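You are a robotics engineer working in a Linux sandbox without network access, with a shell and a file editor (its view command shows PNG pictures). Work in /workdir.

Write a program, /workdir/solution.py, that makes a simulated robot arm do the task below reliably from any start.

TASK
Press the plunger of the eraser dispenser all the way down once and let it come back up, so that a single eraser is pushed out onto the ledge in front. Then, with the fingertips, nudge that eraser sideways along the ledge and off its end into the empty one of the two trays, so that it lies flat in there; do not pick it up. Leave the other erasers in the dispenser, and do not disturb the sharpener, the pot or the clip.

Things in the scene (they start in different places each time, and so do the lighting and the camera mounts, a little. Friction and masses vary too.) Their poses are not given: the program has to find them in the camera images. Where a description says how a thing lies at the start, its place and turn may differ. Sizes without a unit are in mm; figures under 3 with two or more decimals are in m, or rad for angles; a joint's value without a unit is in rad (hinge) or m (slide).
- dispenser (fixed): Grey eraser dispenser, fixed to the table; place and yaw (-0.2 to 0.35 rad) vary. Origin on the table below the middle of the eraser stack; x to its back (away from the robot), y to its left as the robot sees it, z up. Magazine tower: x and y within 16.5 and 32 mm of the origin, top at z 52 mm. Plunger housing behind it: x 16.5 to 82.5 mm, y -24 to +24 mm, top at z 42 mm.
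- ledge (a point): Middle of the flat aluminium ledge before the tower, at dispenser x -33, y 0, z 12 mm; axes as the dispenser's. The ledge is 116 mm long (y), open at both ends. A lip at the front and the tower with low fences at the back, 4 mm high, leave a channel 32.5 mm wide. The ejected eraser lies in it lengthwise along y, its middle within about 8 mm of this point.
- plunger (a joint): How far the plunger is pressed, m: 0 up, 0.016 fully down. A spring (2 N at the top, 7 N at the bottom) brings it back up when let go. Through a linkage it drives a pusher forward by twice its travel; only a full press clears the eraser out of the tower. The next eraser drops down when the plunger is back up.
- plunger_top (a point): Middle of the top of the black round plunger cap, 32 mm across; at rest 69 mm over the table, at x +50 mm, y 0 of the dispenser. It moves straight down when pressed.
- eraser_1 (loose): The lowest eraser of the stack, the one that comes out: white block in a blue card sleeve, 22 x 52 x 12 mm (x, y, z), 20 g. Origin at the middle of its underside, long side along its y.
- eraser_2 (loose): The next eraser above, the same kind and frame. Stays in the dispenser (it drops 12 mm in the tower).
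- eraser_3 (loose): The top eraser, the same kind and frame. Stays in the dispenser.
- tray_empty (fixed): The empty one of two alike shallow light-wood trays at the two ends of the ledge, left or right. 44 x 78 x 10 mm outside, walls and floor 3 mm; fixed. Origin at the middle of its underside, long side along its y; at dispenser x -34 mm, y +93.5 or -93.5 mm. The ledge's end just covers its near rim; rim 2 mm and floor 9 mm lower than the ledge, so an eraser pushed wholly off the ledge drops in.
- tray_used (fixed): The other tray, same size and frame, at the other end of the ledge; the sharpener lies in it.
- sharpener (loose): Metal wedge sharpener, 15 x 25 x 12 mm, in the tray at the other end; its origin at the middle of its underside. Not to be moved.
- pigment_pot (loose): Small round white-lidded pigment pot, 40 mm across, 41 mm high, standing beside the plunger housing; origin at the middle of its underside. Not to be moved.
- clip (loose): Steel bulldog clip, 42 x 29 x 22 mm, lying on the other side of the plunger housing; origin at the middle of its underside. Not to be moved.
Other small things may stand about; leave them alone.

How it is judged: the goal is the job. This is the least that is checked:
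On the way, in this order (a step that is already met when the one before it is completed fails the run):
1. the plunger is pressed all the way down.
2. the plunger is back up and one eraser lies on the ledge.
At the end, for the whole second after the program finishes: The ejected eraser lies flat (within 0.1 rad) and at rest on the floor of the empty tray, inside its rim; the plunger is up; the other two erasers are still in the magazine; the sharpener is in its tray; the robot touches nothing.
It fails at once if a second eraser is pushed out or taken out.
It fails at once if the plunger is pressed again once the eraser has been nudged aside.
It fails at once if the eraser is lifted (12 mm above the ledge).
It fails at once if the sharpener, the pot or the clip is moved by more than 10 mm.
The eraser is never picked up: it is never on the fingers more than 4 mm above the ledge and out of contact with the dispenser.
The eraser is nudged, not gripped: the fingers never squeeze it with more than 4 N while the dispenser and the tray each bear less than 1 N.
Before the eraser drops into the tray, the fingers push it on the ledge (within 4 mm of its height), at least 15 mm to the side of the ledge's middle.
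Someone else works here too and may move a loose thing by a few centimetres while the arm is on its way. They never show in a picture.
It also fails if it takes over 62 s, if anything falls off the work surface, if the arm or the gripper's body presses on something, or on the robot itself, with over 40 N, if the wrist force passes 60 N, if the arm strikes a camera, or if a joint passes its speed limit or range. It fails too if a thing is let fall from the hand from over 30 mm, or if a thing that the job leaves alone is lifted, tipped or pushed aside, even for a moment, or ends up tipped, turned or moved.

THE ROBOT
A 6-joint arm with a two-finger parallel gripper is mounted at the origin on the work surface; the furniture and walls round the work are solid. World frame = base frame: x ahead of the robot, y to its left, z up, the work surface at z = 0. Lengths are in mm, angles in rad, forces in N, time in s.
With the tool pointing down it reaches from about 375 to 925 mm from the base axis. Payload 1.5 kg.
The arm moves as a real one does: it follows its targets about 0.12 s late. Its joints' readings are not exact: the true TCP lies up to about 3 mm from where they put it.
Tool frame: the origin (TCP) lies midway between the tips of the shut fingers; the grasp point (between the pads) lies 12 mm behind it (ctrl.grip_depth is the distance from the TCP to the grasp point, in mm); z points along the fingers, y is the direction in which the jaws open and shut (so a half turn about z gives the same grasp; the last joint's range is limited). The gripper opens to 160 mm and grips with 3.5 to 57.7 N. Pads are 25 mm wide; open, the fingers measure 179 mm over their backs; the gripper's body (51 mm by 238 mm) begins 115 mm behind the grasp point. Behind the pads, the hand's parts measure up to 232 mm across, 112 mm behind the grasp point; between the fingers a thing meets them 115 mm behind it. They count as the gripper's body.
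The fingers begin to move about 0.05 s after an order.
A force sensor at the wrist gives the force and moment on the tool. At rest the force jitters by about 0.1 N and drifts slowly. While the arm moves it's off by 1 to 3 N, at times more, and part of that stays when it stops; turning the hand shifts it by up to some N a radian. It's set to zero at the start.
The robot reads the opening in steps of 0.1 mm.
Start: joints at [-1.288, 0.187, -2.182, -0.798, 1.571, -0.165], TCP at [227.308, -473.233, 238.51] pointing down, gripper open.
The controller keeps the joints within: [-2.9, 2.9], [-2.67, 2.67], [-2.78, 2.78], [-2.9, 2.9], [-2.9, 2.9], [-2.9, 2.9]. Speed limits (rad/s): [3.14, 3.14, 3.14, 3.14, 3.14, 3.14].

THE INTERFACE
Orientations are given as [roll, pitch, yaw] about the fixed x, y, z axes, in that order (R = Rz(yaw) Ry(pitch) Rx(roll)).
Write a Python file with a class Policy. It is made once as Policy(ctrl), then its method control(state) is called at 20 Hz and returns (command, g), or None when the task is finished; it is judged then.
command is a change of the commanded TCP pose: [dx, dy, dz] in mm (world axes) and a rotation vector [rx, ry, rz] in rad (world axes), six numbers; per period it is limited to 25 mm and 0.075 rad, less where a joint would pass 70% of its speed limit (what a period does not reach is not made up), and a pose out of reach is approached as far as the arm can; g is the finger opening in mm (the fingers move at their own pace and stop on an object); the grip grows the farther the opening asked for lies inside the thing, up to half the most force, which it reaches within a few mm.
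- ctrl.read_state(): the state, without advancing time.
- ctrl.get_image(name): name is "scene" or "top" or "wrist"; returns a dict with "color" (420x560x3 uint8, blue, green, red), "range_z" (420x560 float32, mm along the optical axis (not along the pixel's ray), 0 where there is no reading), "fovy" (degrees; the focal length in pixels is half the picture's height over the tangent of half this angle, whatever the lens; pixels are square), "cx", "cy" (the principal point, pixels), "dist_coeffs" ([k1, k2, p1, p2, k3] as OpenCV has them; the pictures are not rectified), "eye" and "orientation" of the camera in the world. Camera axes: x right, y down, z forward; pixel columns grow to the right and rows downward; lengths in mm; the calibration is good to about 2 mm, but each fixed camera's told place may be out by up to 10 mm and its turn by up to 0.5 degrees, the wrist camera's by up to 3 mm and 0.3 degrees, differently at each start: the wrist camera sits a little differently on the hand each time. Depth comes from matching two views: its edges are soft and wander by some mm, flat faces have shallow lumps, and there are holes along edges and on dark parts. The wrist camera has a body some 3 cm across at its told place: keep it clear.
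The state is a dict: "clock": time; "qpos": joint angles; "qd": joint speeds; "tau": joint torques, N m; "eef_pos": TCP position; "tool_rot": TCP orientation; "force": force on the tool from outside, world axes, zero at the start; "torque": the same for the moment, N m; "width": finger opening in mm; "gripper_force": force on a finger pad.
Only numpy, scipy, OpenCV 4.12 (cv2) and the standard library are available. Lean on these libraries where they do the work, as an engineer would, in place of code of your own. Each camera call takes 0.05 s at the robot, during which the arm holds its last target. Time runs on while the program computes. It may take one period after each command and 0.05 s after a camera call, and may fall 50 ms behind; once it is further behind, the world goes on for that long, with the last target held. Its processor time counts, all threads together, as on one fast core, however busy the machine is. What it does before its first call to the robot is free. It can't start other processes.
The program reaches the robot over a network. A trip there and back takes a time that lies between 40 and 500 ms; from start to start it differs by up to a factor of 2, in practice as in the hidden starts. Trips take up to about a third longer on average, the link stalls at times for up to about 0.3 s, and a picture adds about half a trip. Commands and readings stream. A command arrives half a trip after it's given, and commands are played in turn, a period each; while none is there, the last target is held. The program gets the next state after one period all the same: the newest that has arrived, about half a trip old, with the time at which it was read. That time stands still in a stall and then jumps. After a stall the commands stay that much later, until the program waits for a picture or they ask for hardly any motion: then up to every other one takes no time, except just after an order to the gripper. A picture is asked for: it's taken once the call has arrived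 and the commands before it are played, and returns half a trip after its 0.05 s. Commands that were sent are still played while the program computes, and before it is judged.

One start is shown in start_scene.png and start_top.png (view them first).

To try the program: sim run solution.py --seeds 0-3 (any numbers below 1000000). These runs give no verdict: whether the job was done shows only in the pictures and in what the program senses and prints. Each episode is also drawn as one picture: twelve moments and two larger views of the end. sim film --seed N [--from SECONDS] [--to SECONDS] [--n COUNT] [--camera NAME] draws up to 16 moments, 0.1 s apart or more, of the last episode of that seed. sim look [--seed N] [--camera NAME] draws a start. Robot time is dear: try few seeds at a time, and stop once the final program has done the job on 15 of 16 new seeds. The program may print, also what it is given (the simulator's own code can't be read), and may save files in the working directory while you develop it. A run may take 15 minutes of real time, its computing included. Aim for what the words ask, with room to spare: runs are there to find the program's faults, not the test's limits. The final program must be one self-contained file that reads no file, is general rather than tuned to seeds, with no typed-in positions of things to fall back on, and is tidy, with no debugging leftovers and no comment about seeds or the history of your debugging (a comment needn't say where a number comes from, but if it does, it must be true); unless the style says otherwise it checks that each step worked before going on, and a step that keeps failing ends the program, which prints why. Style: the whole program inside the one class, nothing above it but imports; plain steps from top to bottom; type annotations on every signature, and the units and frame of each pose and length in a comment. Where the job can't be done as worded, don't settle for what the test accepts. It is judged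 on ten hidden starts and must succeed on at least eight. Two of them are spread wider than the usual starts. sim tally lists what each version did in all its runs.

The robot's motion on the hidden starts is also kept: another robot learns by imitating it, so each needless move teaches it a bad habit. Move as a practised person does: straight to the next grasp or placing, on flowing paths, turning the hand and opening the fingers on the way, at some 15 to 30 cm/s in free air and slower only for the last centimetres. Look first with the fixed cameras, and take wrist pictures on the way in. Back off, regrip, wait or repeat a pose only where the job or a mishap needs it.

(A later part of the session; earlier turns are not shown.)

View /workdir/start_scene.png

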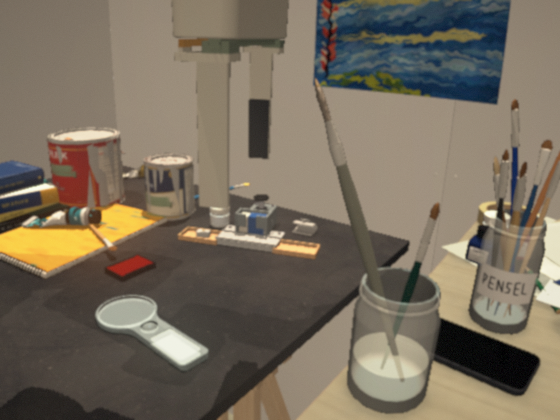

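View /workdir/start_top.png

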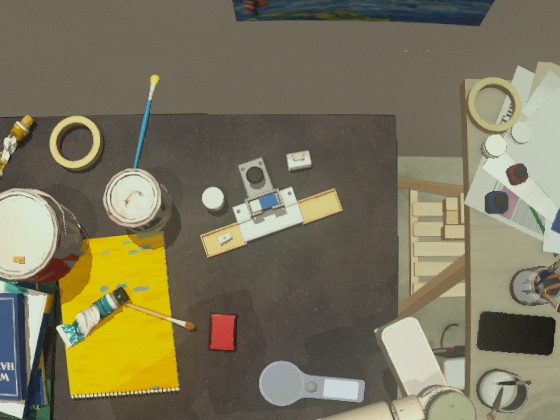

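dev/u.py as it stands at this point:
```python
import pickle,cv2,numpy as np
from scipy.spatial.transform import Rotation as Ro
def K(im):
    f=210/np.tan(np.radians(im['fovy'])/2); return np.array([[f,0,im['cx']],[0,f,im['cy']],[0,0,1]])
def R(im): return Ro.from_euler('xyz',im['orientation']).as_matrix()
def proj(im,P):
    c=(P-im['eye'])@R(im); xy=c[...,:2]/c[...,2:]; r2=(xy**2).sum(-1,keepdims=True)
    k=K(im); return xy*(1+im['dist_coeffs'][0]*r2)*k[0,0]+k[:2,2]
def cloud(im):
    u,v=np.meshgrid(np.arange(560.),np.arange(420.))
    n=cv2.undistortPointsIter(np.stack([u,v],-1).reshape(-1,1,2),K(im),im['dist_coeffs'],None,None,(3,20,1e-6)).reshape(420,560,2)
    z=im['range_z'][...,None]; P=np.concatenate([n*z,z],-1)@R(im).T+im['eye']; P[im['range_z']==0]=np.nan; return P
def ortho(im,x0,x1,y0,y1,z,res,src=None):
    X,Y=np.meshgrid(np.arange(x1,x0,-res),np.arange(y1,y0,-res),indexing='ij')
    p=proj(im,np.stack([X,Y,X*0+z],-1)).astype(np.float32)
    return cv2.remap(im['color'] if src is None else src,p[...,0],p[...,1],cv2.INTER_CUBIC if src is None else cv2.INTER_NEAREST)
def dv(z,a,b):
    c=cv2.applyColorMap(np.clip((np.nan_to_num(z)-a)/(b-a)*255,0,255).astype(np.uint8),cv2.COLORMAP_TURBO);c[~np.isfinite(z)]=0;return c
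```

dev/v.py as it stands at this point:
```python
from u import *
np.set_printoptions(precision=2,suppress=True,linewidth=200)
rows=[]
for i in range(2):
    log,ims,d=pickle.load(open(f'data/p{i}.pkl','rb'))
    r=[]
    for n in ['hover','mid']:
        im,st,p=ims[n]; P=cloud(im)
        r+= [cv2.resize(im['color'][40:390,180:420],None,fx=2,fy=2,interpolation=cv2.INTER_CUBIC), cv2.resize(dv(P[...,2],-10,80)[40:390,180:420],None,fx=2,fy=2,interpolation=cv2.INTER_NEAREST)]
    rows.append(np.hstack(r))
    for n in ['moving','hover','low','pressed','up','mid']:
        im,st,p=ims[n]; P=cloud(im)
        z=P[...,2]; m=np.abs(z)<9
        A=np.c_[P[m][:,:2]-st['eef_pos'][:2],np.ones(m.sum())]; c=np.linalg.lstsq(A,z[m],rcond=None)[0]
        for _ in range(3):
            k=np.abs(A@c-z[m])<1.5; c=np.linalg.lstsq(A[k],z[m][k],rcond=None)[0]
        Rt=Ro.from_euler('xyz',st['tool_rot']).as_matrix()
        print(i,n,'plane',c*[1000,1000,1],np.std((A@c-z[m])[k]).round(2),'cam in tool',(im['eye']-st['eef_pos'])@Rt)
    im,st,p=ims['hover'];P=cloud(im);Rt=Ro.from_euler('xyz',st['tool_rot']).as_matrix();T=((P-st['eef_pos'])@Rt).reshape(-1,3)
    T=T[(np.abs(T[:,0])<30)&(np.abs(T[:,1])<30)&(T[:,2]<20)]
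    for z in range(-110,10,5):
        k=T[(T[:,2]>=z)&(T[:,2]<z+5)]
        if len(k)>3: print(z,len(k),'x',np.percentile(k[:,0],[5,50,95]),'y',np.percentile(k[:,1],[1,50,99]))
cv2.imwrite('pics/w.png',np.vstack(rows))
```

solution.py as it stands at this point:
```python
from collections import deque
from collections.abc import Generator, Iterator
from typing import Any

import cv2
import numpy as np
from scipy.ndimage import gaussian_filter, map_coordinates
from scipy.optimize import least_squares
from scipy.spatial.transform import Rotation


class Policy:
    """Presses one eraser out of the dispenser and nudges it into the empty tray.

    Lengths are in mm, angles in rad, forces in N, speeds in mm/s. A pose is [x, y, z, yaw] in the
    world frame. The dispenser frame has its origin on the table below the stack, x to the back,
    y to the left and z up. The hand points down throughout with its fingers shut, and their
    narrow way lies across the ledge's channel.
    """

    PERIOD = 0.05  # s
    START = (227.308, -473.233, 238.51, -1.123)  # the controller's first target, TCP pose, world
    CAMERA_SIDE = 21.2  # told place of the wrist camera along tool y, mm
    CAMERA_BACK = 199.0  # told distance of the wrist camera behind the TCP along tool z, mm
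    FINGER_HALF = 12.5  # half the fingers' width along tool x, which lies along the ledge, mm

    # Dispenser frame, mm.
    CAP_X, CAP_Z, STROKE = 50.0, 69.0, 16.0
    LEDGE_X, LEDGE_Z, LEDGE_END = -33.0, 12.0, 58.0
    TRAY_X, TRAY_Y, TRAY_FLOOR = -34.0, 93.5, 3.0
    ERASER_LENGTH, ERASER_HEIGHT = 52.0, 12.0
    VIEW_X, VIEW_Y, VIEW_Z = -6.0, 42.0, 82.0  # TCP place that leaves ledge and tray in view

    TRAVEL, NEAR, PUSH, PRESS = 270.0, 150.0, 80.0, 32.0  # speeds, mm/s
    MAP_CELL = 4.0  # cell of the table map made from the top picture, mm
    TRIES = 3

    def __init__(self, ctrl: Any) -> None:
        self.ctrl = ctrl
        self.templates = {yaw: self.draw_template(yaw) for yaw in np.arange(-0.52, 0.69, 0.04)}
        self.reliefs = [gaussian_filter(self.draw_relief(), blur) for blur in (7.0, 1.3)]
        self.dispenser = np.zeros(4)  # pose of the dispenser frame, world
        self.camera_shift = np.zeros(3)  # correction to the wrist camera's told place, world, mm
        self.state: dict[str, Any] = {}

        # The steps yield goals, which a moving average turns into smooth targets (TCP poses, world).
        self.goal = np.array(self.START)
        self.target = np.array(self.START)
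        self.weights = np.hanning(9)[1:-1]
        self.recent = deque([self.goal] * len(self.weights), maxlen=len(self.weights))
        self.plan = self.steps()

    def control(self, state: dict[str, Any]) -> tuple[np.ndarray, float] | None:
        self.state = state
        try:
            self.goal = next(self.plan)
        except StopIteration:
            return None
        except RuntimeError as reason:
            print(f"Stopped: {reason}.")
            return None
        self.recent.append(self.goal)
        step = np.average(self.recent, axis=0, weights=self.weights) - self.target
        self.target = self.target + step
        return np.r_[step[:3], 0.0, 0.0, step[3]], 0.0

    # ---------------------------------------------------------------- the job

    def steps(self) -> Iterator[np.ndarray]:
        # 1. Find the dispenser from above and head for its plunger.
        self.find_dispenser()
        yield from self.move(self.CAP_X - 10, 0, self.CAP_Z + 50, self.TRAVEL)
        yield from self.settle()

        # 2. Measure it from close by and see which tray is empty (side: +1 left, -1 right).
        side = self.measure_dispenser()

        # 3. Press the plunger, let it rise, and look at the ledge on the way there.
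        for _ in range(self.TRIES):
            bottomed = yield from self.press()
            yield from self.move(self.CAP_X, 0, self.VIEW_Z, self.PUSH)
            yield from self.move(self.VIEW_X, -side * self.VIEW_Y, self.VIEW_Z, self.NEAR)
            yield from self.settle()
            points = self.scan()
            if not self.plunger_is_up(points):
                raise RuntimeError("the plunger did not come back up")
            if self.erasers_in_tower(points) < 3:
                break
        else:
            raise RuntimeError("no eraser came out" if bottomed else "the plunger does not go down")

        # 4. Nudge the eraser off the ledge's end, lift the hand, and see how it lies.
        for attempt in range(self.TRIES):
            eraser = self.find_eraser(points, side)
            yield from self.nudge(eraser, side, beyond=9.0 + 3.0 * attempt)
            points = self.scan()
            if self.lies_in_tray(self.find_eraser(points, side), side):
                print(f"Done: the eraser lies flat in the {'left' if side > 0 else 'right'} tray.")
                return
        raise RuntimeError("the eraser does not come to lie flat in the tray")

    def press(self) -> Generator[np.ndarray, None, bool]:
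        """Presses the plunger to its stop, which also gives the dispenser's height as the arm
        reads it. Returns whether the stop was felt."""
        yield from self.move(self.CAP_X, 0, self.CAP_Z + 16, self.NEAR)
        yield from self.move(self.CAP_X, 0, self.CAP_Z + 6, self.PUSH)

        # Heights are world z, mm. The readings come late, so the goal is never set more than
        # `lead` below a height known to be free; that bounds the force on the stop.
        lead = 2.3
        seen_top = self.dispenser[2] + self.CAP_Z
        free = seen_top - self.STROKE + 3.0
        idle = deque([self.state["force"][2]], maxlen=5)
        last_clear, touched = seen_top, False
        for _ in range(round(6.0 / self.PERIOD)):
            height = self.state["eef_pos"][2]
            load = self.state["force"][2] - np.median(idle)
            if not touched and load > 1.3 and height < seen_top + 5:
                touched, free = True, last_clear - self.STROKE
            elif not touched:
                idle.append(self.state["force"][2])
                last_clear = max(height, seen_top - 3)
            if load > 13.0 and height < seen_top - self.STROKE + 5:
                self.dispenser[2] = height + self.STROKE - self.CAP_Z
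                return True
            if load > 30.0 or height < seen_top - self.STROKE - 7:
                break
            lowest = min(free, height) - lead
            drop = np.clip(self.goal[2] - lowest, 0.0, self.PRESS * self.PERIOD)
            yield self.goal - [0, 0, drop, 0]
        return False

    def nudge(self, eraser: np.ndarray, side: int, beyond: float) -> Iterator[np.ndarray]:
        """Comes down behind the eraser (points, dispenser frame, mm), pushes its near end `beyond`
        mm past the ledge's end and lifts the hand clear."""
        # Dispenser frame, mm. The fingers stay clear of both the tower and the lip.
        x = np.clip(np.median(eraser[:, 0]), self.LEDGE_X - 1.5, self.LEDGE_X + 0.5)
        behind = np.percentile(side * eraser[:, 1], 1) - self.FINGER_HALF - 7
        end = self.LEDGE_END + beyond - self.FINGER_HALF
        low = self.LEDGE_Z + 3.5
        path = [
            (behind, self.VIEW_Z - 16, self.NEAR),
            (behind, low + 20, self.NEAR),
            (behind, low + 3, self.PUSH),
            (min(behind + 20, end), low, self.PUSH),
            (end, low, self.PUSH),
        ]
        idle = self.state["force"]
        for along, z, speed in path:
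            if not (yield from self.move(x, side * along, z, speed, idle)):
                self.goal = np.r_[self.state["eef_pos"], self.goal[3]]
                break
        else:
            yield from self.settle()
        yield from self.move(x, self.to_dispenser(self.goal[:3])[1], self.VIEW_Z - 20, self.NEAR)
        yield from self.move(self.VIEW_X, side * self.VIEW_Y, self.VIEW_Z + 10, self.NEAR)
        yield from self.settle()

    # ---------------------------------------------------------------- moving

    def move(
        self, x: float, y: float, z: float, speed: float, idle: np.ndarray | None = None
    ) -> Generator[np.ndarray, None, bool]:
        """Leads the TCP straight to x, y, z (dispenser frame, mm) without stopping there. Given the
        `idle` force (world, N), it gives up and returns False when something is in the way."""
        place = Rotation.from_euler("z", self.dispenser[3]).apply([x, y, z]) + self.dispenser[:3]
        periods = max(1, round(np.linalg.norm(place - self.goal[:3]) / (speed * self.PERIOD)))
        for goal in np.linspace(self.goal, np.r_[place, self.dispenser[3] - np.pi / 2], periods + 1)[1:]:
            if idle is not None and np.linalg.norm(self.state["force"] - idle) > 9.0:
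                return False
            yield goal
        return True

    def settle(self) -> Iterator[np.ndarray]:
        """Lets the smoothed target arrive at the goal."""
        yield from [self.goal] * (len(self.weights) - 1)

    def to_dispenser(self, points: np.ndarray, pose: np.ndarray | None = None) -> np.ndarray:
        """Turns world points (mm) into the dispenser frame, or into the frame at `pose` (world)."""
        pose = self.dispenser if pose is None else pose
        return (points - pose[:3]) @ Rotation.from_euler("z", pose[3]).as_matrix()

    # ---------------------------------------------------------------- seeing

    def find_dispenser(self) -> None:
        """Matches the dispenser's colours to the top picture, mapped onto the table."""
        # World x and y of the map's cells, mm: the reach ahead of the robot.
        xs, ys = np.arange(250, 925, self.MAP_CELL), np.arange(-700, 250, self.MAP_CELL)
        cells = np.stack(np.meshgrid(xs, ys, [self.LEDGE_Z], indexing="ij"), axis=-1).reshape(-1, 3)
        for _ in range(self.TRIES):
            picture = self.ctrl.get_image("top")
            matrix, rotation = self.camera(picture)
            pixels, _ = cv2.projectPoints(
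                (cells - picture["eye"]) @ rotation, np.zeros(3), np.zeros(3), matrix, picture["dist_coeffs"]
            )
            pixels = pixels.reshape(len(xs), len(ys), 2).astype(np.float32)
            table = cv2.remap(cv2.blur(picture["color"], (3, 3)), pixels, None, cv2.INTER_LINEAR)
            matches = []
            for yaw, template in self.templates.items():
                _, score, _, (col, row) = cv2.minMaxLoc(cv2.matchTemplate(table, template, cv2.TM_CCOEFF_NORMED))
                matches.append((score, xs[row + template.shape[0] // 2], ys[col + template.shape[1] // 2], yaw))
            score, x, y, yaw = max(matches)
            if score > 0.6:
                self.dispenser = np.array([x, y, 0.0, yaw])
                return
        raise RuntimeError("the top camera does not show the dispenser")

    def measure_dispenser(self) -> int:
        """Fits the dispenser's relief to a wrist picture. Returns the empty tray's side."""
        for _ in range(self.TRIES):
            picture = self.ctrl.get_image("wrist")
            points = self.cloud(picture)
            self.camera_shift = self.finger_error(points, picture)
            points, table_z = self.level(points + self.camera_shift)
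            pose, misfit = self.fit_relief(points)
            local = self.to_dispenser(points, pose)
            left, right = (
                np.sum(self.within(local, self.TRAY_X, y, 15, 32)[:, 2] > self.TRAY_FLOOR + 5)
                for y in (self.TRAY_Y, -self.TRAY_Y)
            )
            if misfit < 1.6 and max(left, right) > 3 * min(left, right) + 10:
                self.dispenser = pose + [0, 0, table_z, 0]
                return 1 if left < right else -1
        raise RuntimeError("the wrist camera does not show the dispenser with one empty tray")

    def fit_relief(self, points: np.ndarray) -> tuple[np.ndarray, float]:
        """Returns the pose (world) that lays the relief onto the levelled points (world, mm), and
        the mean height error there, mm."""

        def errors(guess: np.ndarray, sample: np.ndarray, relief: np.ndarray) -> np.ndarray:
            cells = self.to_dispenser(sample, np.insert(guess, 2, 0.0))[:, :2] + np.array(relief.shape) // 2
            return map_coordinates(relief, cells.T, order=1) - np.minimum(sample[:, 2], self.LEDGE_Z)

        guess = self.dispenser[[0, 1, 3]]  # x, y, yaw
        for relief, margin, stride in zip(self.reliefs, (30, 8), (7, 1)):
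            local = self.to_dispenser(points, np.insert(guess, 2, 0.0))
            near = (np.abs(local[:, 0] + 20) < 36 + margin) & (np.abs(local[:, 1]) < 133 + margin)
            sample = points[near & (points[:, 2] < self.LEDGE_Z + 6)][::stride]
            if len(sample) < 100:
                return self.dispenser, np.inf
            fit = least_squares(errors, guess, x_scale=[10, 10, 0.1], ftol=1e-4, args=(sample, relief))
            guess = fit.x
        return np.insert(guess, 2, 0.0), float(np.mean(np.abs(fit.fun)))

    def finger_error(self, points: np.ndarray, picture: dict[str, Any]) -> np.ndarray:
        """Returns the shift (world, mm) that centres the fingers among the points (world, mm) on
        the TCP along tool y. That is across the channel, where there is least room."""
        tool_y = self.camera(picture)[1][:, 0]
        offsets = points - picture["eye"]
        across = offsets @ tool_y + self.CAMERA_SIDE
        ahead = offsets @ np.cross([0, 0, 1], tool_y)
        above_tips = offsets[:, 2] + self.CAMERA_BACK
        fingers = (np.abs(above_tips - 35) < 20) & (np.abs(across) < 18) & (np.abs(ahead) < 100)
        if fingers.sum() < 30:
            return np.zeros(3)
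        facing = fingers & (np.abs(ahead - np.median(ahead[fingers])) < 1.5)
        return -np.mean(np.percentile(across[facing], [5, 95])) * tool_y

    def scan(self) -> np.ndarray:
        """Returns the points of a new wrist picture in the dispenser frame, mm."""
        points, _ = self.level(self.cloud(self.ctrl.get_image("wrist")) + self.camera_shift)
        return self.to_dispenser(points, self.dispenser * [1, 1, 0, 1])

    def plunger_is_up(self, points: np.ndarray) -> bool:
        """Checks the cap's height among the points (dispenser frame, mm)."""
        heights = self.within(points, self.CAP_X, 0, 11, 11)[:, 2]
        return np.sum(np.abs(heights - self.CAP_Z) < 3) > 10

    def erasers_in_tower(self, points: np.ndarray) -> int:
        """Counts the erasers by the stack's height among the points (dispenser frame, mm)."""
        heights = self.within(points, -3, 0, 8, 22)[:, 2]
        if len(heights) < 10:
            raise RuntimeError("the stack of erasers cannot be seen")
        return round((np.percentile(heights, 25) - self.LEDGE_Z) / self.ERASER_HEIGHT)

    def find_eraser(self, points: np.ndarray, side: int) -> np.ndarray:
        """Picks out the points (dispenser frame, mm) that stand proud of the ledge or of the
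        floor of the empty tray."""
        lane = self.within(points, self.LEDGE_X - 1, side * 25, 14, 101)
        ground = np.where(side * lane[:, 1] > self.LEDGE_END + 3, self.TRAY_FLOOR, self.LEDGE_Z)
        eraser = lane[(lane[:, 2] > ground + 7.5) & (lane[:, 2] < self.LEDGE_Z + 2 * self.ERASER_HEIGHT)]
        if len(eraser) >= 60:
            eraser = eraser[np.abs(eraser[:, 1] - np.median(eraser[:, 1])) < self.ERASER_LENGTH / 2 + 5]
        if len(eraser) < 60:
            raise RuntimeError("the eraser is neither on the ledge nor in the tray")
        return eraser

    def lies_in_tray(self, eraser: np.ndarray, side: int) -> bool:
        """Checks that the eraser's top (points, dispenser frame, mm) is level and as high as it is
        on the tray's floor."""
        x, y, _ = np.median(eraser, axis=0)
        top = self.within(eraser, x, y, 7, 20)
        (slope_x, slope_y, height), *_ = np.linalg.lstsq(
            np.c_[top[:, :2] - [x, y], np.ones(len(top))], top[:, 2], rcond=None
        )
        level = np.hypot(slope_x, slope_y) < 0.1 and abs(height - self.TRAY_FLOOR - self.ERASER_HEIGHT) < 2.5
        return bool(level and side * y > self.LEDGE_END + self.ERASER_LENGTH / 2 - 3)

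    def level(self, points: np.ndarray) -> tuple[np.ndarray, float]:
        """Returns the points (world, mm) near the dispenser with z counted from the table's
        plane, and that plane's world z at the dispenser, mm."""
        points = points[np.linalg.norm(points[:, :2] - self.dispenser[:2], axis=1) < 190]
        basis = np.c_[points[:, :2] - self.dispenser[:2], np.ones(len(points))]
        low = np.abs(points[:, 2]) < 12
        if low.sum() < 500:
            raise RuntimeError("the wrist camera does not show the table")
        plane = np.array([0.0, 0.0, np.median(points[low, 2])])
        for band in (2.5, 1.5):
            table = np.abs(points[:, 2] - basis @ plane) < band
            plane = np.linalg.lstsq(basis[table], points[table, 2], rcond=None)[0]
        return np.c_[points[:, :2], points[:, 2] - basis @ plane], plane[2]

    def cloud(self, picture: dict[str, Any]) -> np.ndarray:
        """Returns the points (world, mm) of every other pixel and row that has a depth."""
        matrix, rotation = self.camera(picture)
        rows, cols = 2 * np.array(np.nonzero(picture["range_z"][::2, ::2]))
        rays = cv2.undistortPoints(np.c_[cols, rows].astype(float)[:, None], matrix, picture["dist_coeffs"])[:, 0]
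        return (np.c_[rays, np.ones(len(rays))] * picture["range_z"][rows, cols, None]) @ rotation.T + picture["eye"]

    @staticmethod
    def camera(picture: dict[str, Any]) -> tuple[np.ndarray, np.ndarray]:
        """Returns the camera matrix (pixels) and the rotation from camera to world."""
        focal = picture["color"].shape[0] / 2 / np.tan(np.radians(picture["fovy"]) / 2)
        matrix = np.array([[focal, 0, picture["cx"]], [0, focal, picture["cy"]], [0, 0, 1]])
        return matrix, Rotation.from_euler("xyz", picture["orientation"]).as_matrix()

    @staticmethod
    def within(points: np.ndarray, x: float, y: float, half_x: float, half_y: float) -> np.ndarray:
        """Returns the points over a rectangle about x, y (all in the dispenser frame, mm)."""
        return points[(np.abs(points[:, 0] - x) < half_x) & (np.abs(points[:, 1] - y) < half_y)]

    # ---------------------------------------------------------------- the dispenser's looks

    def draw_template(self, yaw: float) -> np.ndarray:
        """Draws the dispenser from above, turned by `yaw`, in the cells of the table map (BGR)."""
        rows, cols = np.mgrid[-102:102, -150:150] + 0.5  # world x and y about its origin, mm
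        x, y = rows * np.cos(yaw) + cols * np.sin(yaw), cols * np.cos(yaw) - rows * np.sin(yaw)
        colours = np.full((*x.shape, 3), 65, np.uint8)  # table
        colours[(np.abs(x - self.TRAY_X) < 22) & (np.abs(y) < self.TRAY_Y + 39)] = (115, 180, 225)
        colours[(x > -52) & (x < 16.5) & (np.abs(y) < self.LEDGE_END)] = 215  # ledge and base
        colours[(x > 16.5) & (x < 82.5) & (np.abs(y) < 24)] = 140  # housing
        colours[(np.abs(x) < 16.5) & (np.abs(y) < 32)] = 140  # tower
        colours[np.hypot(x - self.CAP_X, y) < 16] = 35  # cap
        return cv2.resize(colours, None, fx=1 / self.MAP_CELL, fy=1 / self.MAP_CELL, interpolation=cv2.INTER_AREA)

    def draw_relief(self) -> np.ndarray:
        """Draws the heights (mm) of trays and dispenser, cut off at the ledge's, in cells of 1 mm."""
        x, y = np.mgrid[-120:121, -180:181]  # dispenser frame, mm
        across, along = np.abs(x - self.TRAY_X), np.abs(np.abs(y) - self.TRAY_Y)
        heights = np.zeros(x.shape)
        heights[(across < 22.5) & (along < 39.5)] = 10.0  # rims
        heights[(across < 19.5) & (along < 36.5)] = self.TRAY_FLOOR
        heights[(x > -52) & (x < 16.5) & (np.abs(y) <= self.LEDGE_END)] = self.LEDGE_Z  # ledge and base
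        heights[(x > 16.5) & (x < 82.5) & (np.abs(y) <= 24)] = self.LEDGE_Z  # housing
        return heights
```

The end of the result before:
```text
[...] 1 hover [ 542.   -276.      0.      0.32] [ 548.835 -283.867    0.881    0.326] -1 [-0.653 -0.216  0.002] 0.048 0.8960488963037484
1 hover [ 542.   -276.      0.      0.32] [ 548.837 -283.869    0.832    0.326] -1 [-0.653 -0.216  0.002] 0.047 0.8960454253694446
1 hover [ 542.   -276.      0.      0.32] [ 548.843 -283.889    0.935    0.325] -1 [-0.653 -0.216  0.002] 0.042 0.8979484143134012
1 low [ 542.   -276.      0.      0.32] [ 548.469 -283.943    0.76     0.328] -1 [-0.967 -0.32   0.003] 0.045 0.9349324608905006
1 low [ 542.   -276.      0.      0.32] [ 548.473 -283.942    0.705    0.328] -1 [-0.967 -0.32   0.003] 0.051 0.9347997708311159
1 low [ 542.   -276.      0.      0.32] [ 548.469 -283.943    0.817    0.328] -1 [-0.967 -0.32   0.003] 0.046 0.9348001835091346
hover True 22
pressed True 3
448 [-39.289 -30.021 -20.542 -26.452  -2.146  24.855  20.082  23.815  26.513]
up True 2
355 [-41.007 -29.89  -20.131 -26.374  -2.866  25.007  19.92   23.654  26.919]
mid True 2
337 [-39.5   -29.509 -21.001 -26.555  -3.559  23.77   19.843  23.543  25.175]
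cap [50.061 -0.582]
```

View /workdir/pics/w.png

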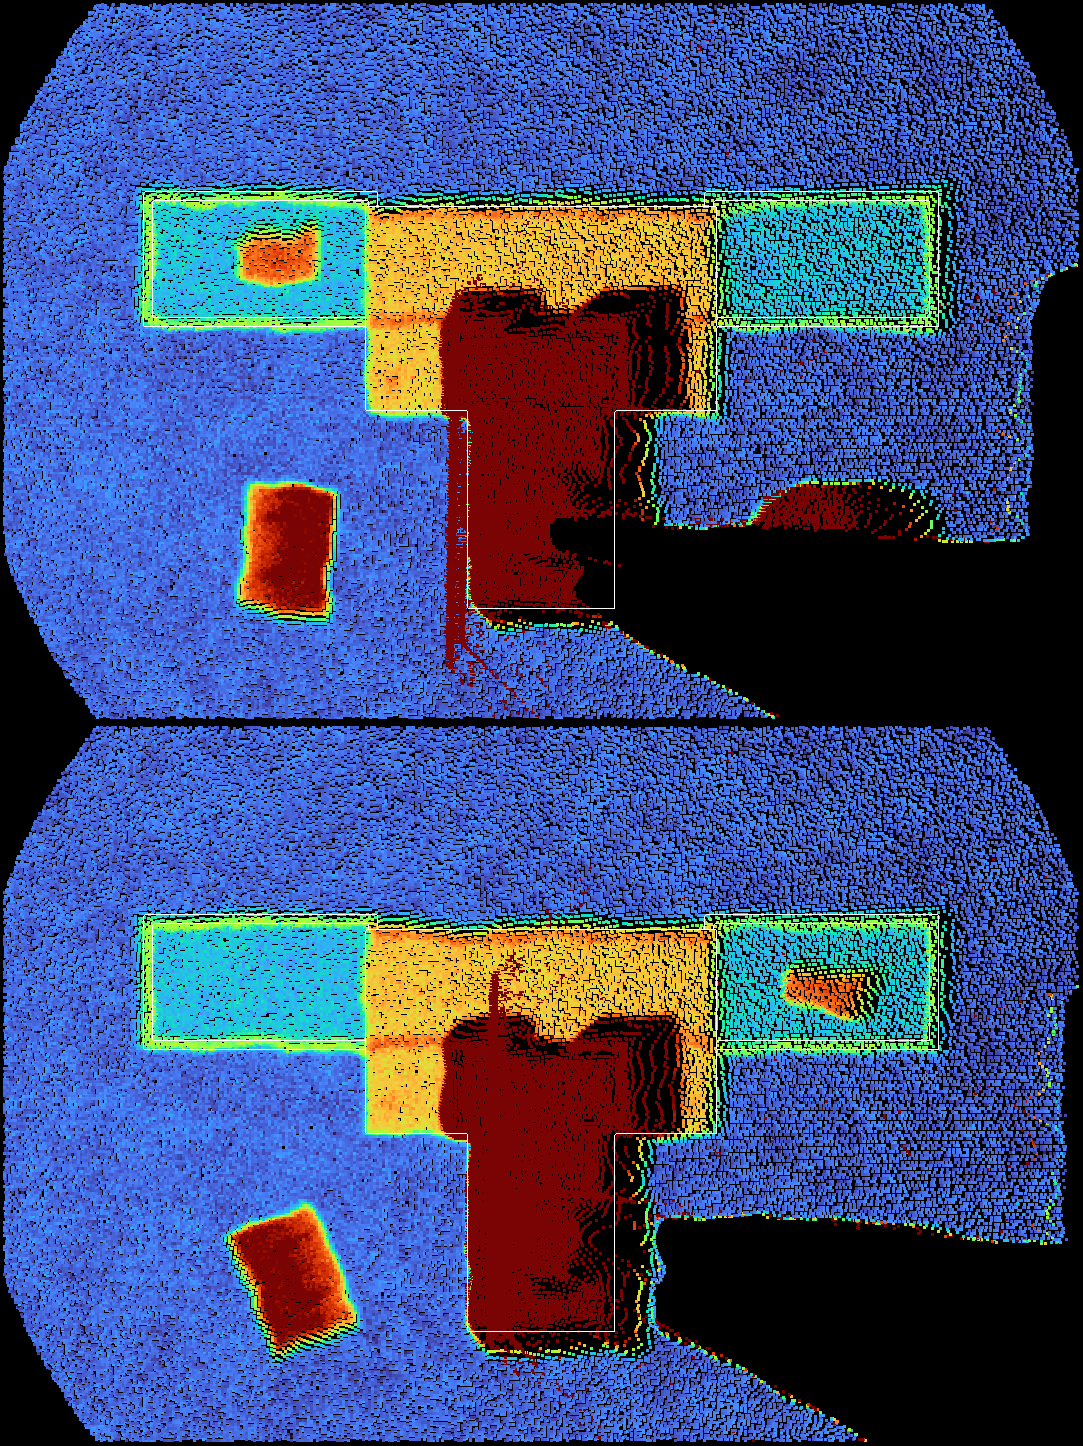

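```bash
cd /workdir; python3 - <<'E'
s=open('solution.py').read()
s=s.replace('''        """Returns the points (world, mm) near the dispenser with z counted from the table's
        plane, and that plane's world z at the dispenser, mm."""
        points = points[np.linalg.norm(points[:, :2] - self.dispenser[:2], axis=1) < 190]
''','''        """Returns the points (world, mm) near the dispenser and below the hand, with z counted
        from the table's plane, and that plane's world z at the dispenser, mm."""
        near = np.linalg.norm(points[:, :2] - self.dispenser[:2], axis=1) < 190
        points = points[near & (points[:, 2] < self.CAP_Z + 10)]
''')
s=s.replace('''        # Dispenser frame, mm. The fingers stay clear of both the tower and the lip.
        x = np.clip(np.median(eraser[:, 0]), self.LEDGE_X - 1.5, self.LEDGE_X + 0.5)
        behind = np.percentile(side * eraser[:, 1], 1) - self.FINGER_HALF - 7
''','''        # Dispenser frame, mm. In the channel's middle the fingers clear both tower and lip.
        x = self.LEDGE_X
        behind = np.percentile(side * eraser[:, 1], 1) - self.FINGER_HALF - 8
''')
open('solution.py','w').write(s)
E
cat > dev/tail.py <<'E'

import pickle, time
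_P=Policy
class _C:
    def __init__(s,c): s.c=c; s.ims=[]
    def get_image(s,n):
        im=s.c.get_image(n); s.ims.append((n,im)); return im
class Policy(_P):
    def __init__(s,c):
        s.real=c; s.log=[]; super().__init__(_C(c))
    def find_eraser(s,p,side):
        e=super().find_eraser(p,side); print('eraser',len(e),np.percentile(e,[1,50,99],axis=0).T.round(1).tolist()); return e
    def measure_dispenser(s):
        d=s.dispenser.copy(); r=super().measure_dispenser(); print('top',d.round(2),'wrist',s.dispenser.round(3),'shift',s.camera_shift.round(1),'side',r); return r
    def press(s):
        z=s.dispenser[2]; r=yield from super().press(); print('press',r,'dz',round(s.dispenser[2]-z,2),'t',round(s.state['clock'],2)); return r
    def control(s,st):
        r=super().control(st); s.log.append((st,s.target.copy()))
        if r is None:
            s.ctrl.get_image('top'); s.ctrl.get_image('scene')
            n=f'/workdir/data/r{int(s.dispenser[0]*10)}.pkl'; print(n)
            pickle.dump((s.log,s.ctrl.ims,s.dispenser,s.camera_shift),open(n,'wb'))
        return r
E
cat solution.py dev/tail.py > dev/run.py; sim run dev/run.py --seeds 2-3
```

```text
seed 2: ran (10.69 s, 0.07 s of it while the program computed)
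  peaks (forces smoothed over 0.04 s; joint_speed as a share of its limit): {'wrist_N': 17.31, 'joint_speed': 0.27}
  printed:
    top [ 5.94e+02 -2.84e+02  0.00e+00 -1.60e-01] wrist [ 5.82154e+02 -2.84151e+02 -3.88900e+00 -1.47000e-01] shift [ 1.3 -0.2 -0. ] side -1
    press True dz 2.77 t 4.13
    eraser 394 [[-39.6, -29.0, -21.2], [-25.6, -1.9, 25.5], [19.9, 23.9, 25.6]]
    eraser 356 [[-39.1, -29.2, -21.0], [-113.4, -89.5, -62.4], [11.1, 14.8, 16.7]]
    Done: the eraser lies flat in the right tray.
    /workdir/data/r5821.pkl
seed 3: ran (7.08 s, 0.07 s of it while the program computed)
  peaks (forces smoothed over 0.04 s; joint_speed as a share of its limit): {'wrist_N': 17.37, 'joint_speed': 0.23}
  printed:
    top [ 5.34e+02 -2.24e+02  0.00e+00  1.20e-01] wrist [ 5.32599e+02 -2.14463e+02  1.12500e+00  1.26000e-01] shift [ 1.5  0.2 -0. ] side 1
    press True dz -2.09 t 4.0
    Stopped: the stack of erasers cannot be seen.
    /workdir/data/r5325.pkl
seed 2 drawn, picture: /workdir/pics/film_8_2.png
seed 3 drawn, picture: /workdir/pics/film_8_3.png
2 run
```

View /workdir/pics/film_8_2.png

```bash
cd /workdir; cat > dev/v.py <<'E'
from u import *
np.set_printoptions(precision=1,suppress=True,linewidth=200)
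o=[]
for n in ['r5821','r5325']:
    log,ims,d,sh=pickle.load(open(f'data/{n}.pkl','rb'))
    w=[im for k,im in ims if k=='wrist'][1:]
    o+=[np.vstack([im['color'],dv(cloud(im)[...,2],-10,80)]) for im in w]
    if n=='r5821':
        Rz=Ro.from_euler('z',d[3]).as_matrix()
        for st,t in log[36:]: print(round(st['clock'],2),(t[:3]-d[:3])@Rz,(st['eef_pos']-d[:3])@Rz,st['force']@Rz)
cv2.imwrite('pics/w.png',np.hstack(o))
E
python3 dev/v.py
```

View /workdir/pics/w.png

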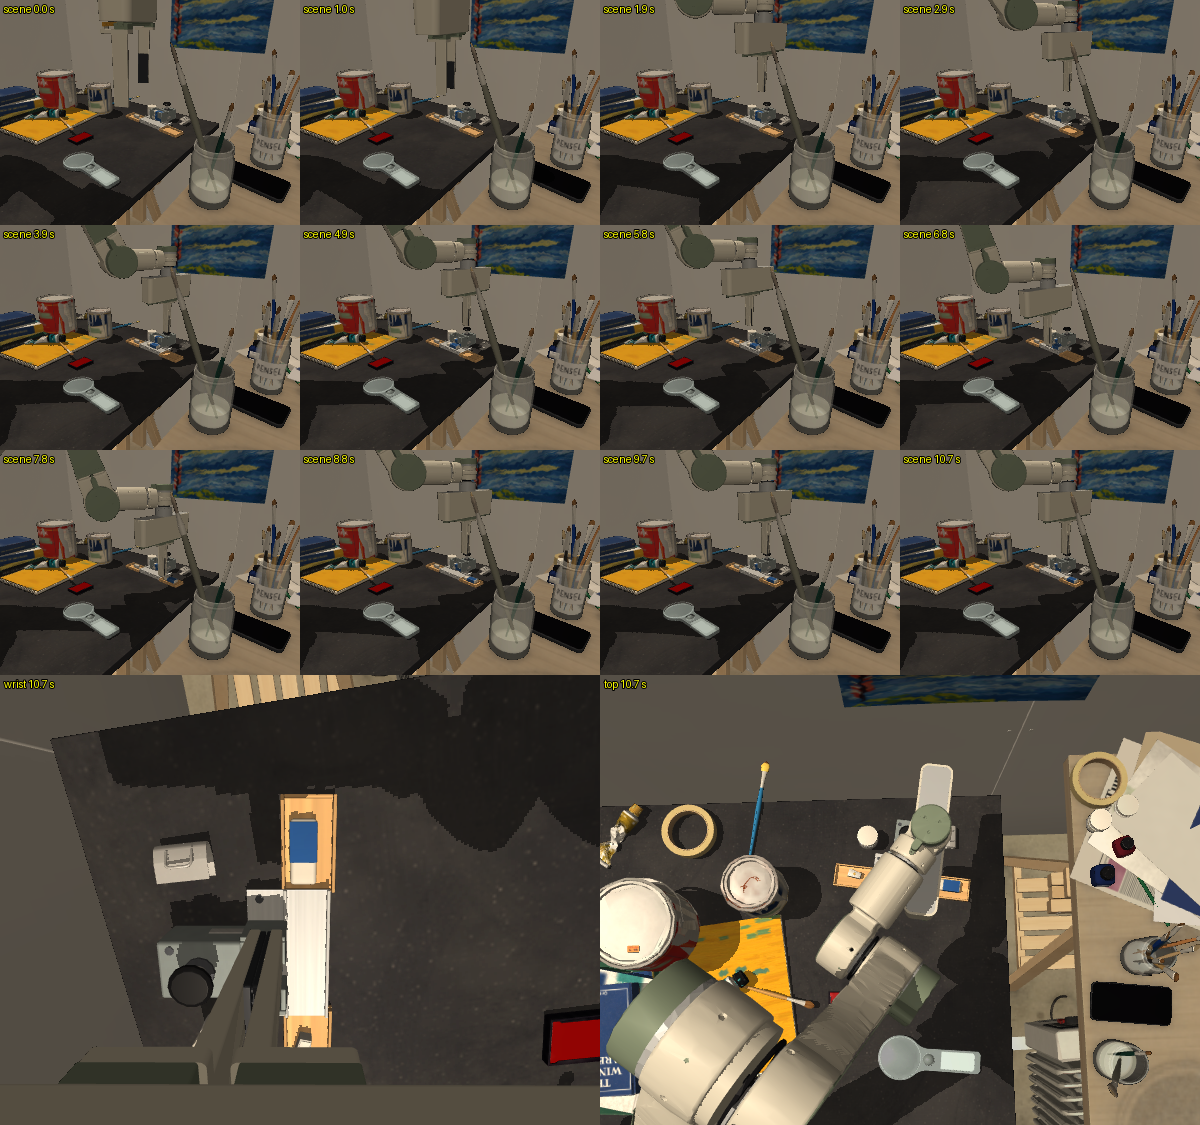

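```text
2.06 [ 45.4  -2.7 122.1] [-17.6 -40.3 138.2] [ 0.3 -0.8 -0.8]
2.11 [ 49.5  -0.  120.8] [ -6.6 -33.2 134.5] [ 0.3 -0.7 -0.9]
2.14 [ 51.3   1.1 120.3] [  0.7 -28.5 132.1] [-0.2 -0.4  0.1]
2.21 [ 51.7   1.4 120.1] [ 15.2 -19.1 127.2] [ 0.   0.8 -0.5]
2.26 [ 51.7   1.4 119.8] [ 25.5 -12.3 123.7] [ 0.6 -0.  -0.2]
2.58 [ 51.6   1.3 118.6] [ 49.8   1.9 117.7] [-0.1 -0.7  0.2]
2.62 [ 51.5   1.2 115.8] [ 50.   2. 118.] [-0.3 -0.5 -0.1]
2.67 [ 51.3   1.  111. ] [ 50.3   2.2 118.5] [-0.3  0.  -0.2]
2.73 [ 51.    0.8 104.7] [ 50.6   1.7 119.2] [ 0.2 -0.2 -0.1]
2.77 [50.7  0.6 97.5] [ 50.8   1.5 119.4] [ 0.2 -0.3  0.2]
2.83 [50.4  0.3 90.3] [ 51.1   1.7 119.4] [-0.5 -0.1 -0.1]
2.88 [50.2  0.2 83.8] [ 52.3   1.3 119.1] [-0.3  0.3  0.5]
2.93 [50.1  0.1 78.4] [ 53.3   0.6 117.3] [-0.1  0.   1.1]
2.98 [50.   0.  74.3] [ 53.7   0.1 113. ] [ 0.4 -0.5  1.8]
3.03 [50.  -0.  71.3] [ 52.9   0.1 105.9] [ 0.5 -0.5  1.4]
3.08 [50.  -0.  69.2] [51.2  0.3 97.1] [ 0.2 -0.2 -0.1]
3.13 [50.  -0.  67.4] [49.6  0.6 88.3] [-0.1 -0.2 -0.4]
3.17 [50.  -0.  65.8] [48.6  0.7 82. ] [-0.1 -0.6 -1. ]
3.23 [50.  -0.  64.2] [48.2  0.7 75.2] [-0.1 -1.  -1.3]
3.28 [50.  -0.  62.6] [48.4  0.5 71.5] [ 0.  -0.3 -1.2]
3.32 [50. -0. 61.] [48.8  0.4 69.9] [ 0.1 -0.5 -0.4]
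3.38 [50.  -0.  59.4] [49.3  0.2 68.2] [-2.   0.5  2.1]
3.42 [50.  -0.  57.8] [49.8  0.  67.3] [-2.9  0.7  3.6]
3.48 [50.  -0.  56.2] [50.2 -0.2 66.2] [-3.6  1.3  4.5]
3.52 [50.  -0.  54.7] [50.3 -0.2 65.4] [-3.5  1.5  5. ]
3.58 [50.  -0.  53.4] [50.4 -0.2 63.4] [-4.3  1.4  5.9]
3.62 [50.  -0.  52.4] [50.4 -0.2 62.1] [-4.6  1.3  6.4]
3.68 [50.  -0.  51.9] [50.4 -0.2 60.3] [-5.2  1.3  7.1]
3.73 [50.  -0.  51.6] [50.4 -0.2 58.9] [-4.8  1.4  6.4]
3.77 [50.  -0.  51.6] [50.4 -0.2 57.3] [-4.7  1.8  6.5]
3.83 [50.  -0.  51.6] [50.4 -0.2 55.8] [-4.5  1.7  6.8]
3.88 [50.  -0.  51.6] [50.4 -0.2 54.3] [-4.1  1.5  6.8]
3.92 [50.  -0.  51.6] [50.4 -0.2 53.6] [-3.9  1.6  7. ]
3.98 [50.  -0.  51.5] [50.4 -0.2 53. ] [-6.6  2.6 11.8]
4.03 [50.  -0.  51.4] [50.5 -0.2 53. ] [-7.2  2.7 11.3]
4.08 [50.  -0.  51.2] [50.5 -0.3 53. ] [-7.6  2.9 11.8]
4.13 [50.  -0.  51.1] [50.5 -0.3 53. ] [-8.   3.2 12.5]
4.18 [50.  -0.  51.6] [50.5 -0.3 53. ] [-7.7  2.9 11.7]
4.22 [50. -0. 53.] [50.5 -0.3 53. ] [-7.7  3.1 11.9]
4.28 [50.  -0.  55.4] [50.5 -0.3 53. ] [-8.   3.1 12. ]
4.33 [50.  -0.  58.7] [50.5 -0.3 53. ] [-8.6  3.3 12.9]
4.38 [50.  -0.  62.4] [50.5 -0.3 53. ] [-9.4  3.8 14.6]
4.42 [50.  -0.  66.4] [50.5 -0.3 53. ] [-9.6  3.7 14.3]
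4.47 [50.  -0.  70.3] [50.5 -0.3 53. ] [-8.6  3.5 12.9]
4.53 [49.8  0.2 74. ] [50.3 -0.2 53.3] [-2.7  1.   5.4]
4.58 [48.8  0.9 77.3] [50.3 -0.2 54.9] [-1.4  1.2  4.4]
4.62 [46.4  2.7 79.8] [50.3 -0.2 57.2] [-1.5  0.3  3.9]
4.68 [42.5  5.6 81.2] [50.3 -0.2 61.9] [-0.5 -0.4  2.2]
4.72 [37.3  9.5 81.9] [50.3 -0.2 65.2] [0.3 0.  0.8]
4.77 [31.3 14.  82. ] [50.3 -0.2 68.7] [ 0.4 -0.   0.4]
4.83 [25.1 18.7 82. ] [50.2 -0.2 73.5] [ 0.3  0.1 -0.3]
4.88 [18.9 23.3 82. ] [49.5 -0.  77.4] [ 1.2 -0.9  0.4]
4.92 [12.7 28.  82. ] [47.5  0.9 80.4] [ 0.7 -1.5  0.6]
4.97 [ 6.7 32.5 82. ] [43.5  3.5 81.9] [ 0.4 -1.4 -0.1]
5.03 [ 1.5 36.4 82. ] [38.2  7.5 82.3] [ 0.5 -0.9 -0.3]
5.08 [-2.4 39.3 82. ] [32.1 12.2 82.2] [ 0.4 -0.2 -0.4]
5.12 [-4.8 41.1 82. ] [25.7 17.  82. ] [ 0.2 -1.  -0.4]
5.18 [-5.8 41.8 82. ] [18.3 22.6 81.9] [-0.  -0.6 -0.8]
5.22 [-6. 42. 82.] [13.2 26.5 82. ] [-0.  -0.2 -0.6]
5.28 [-6.2 42.  81.9] [ 7.3 31.  82. ] [-0.1  0.2  0.2]
5.58 [-7.3 42.2 81.2] [-5.5 41.3 82.7] [-0.3 -0.2  0.2]
5.63 [-9.9 42.6 79.7] [-5.4 41.2 82.8] [-0.3 -0.4  0.1]
5.68 [-14.1  43.2  77.2] [-5.3 41.3 82.8] [ 0.  -0.4  0. ]
5.73 [-19.5  44.   73.7] [-5.4 41.3 82.8] [-0.  -0.4  0. ]
5.79 [-24.9  44.8  69.3] [-5.4 41.4 82.8] [ 0.1 -0.2 -0. ]
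5.83 [-29.1  45.4  63.9] [-5.7 41.5 82.7] [ 0.4 -0.4  0.5]
5.88 [-31.7  45.8  57.7] [-6.7 41.8 82.1] [ 1.1 -1.1  0.5]
5.93 [-32.8  45.9  50.7] [-9.2 42.8 80.6] [ 0.6 -1.   0.3]
5.98 [-33.   46.   43.8] [-13.2  43.9  78. ] [ 0.8 -0.   0.3]
6.03 [-33.   46.   37.4] [-18.3  44.6  74.4] [-0.5  0.1  1.2]
6.08 [-33.   46.   31.9] [-23.5  45.4  69.9] [-0.9 -0.3  0.6]
6.14 [-33.   45.8  27.3] [-28.5  46.3  63.5] [-1.1 -0.   0.3]
6.19 [-33.   45.2  23.5] [-31.1  46.7  57.1] [-1.1 -0.2  0.5]
6.23 [-33.   43.7  20.6] [-32.3  46.8  51.4] [-0.5 -0.3  0.1]
6.29 [-33.   41.2  18.6] [-33.   46.9  43.2] [ 0.2 -0.4 -0.2]
6.33 [-33.   37.8  17.4] [-33.4  47.   38.7] [ 0.1 -0.2 -0.2]
6.38 [-33.   34.   16.7] [-34.3  47.3  31.4] [-0.5  0.1 -1.1]
6.42 [-33.   30.   16.2] [-34.7  47.4  27.1] [-0.3 -0.  -1.3]
6.48 [-33.   25.9  15.8] [-34.2  46.5  23.1] [-0.1  0.5 -0.4]
6.53 [-33.   21.9  15.6] [-33.6  44.8  20.6] [ 0.9  0.2 -0.2]
6.58 [-33.   17.9  15.5] [-33.3  42.3  18.7] [ 0.3  0.3 -0.8]
6.63 [-33.   13.9  15.5] [-33.2  38.9  17.6] [-0.5 -0.1 -0.5]
6.68 [-33.    9.9  15.5] [-32.9  35.   17.1] [-0.3  0.5 -0.6]
6.74 [-33.    5.8  15.5] [-32.3  29.7  17.1] [ 0.6 -0.  -0.2]
6.78 [-33.    1.8  15.5] [-32.   26.1  17.1] [ 0.3 -0.3 -0.1]
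6.83 [-33.   -2.2  15.5] [-32.   22.   16.9] [0.2 0.2 0.8]
6.88 [-33.   -6.2  15.5] [-32.2  18.8  16.6] [0.3 0.6 1.3]
6.94 [-33.  -10.2  15.5] [-32.4  13.5  16.3] [0.1 0.8 0.9]
6.98 [-33.  -14.3  15.5] [-32.5  10.2  16.2] [0.2 0.3 1. ]
7.04 [-33.  -18.3  15.5] [-32.6   5.6  16.1] [-0.1  0.8  0.6]
7.09 [-33.  -22.3  15.5] [-32.7   1.7  15.9] [-0.1  0.4  0.7]
7.14 [-33.  -26.3  15.5] [-32.8  -2.3  15.8] [0.8 0.8 1. ]
7.18 [-33.  -30.4  15.5] [-32.8  -5.6  15.7] [-0.2  0.5  0.9]
7.24 [-33.  -34.4  15.5] [-32.9 -10.3  15.6] [0.  0.3 0.9]
7.29 [-33.  -38.4  15.5] [-32.9 -14.3  15.6] [-0.1  0.1  0.8]
7.34 [-33.  -42.4  15.5] [-33.  -18.3  15.5] [-0.9  0.7  0.5]
7.38 [-33.  -46.3  15.5] [-33.  -21.6  15.5] [-0.2  0.5  0.6]
7.44 [-33.  -49.7  15.5] [-33.  -26.3  15.5] [-0.   0.3  0.9]
7.48 [-33.  -52.2  15.5] [-33.  -29.6  15.5] [-0.1  0.5  0.6]
7.54 [-33.  -53.7  15.5] [-33.1 -34.4  15.4] [-0.2  0.4  0.6]
7.59 [-33.  -54.4  15.5] [-33.1 -38.4  15.4] [0.4 0.3 0.9]
7.63 [-33.  -54.5  15.5] [-33.2 -41.9  15.4] [-0.  -0.3 -0.2]
7.67 [-33.  -54.5  15.8] [-33.3 -45.2  15.3] [ 0.3 -0.5 -0.1]
7.74 [-33.  -54.5  17. ] [-33.4 -49.8  15.3] [-0.  -0.5 -0.3]
7.78 [-33.  -54.5  19.9] [-33.3 -52.1  15.4] [-0.6 -0.5 -0.4]
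7.83 [-33.  -54.5  24.8] [-33.3 -53.9  15.4] [ 0.  -1.1 -0.1]
7.89 [-33.  -54.5  31.3] [-33.3 -54.7  15.5] [ 0.  -0.8 -0.1]
7.93 [-33.  -54.5  38.7] [-33.3 -54.7  15.4] [-0.1 -0.7  0.1]
7.99 [-32.8 -54.4  46.4] [-33.6 -54.2  15.2] [-0.  -0.1 -0.3]
8.03 [-32.1 -54.1  53.7] [-34.2 -53.9  15.5] [-0.3  0.1 -1.2]
8.08 [-30.4 -53.3  60.4] [-34.4 -53.9  17.7] [-0.4 -0.1 -1.2]
8.13 [-27.6 -52.   66.5] [-34.3 -53.9  22.3] [-0.2 -0.2 -1.1]
8.18 [-23.8 -50.3  71.9] [-33.9 -54.   28.9] [-0.  -0.5 -0.7]
8.23 [-19.5 -48.2  77. ] [-33.3 -54.4  36.9] [-0.5 -0.1 -0.2]
8.28 [-15.2 -46.2  81.8] [-32.6 -54.8  43.9] [-0.3 -0.4  0.1]
8.33 [-11.4 -44.5  86. ] [-31.7 -55.1  53.2] [-0.2 -0.7  0.8]
8.38 [ -8.6 -43.2  89.1] [-30.8 -54.4  60. ] [-0.7 -0.6  0.4]
8.44 [ -6.9 -42.4  91. ] [-28.  -52.9  67.2] [-0.  -0.9 -0.1]
8.49 [ -6.2 -42.1  91.8] [-24.4 -51.2  72.8] [ 0.1 -1.2 -0.3]
8.54 [ -6. -42.  92.] [-20.3 -49.3  78. ] [ 0.3 -0.1 -0.2]
8.59 [ -6. -42.  92.] [-16.  -47.3  82.8] [ 0.7 -0.2 -0.7]
```

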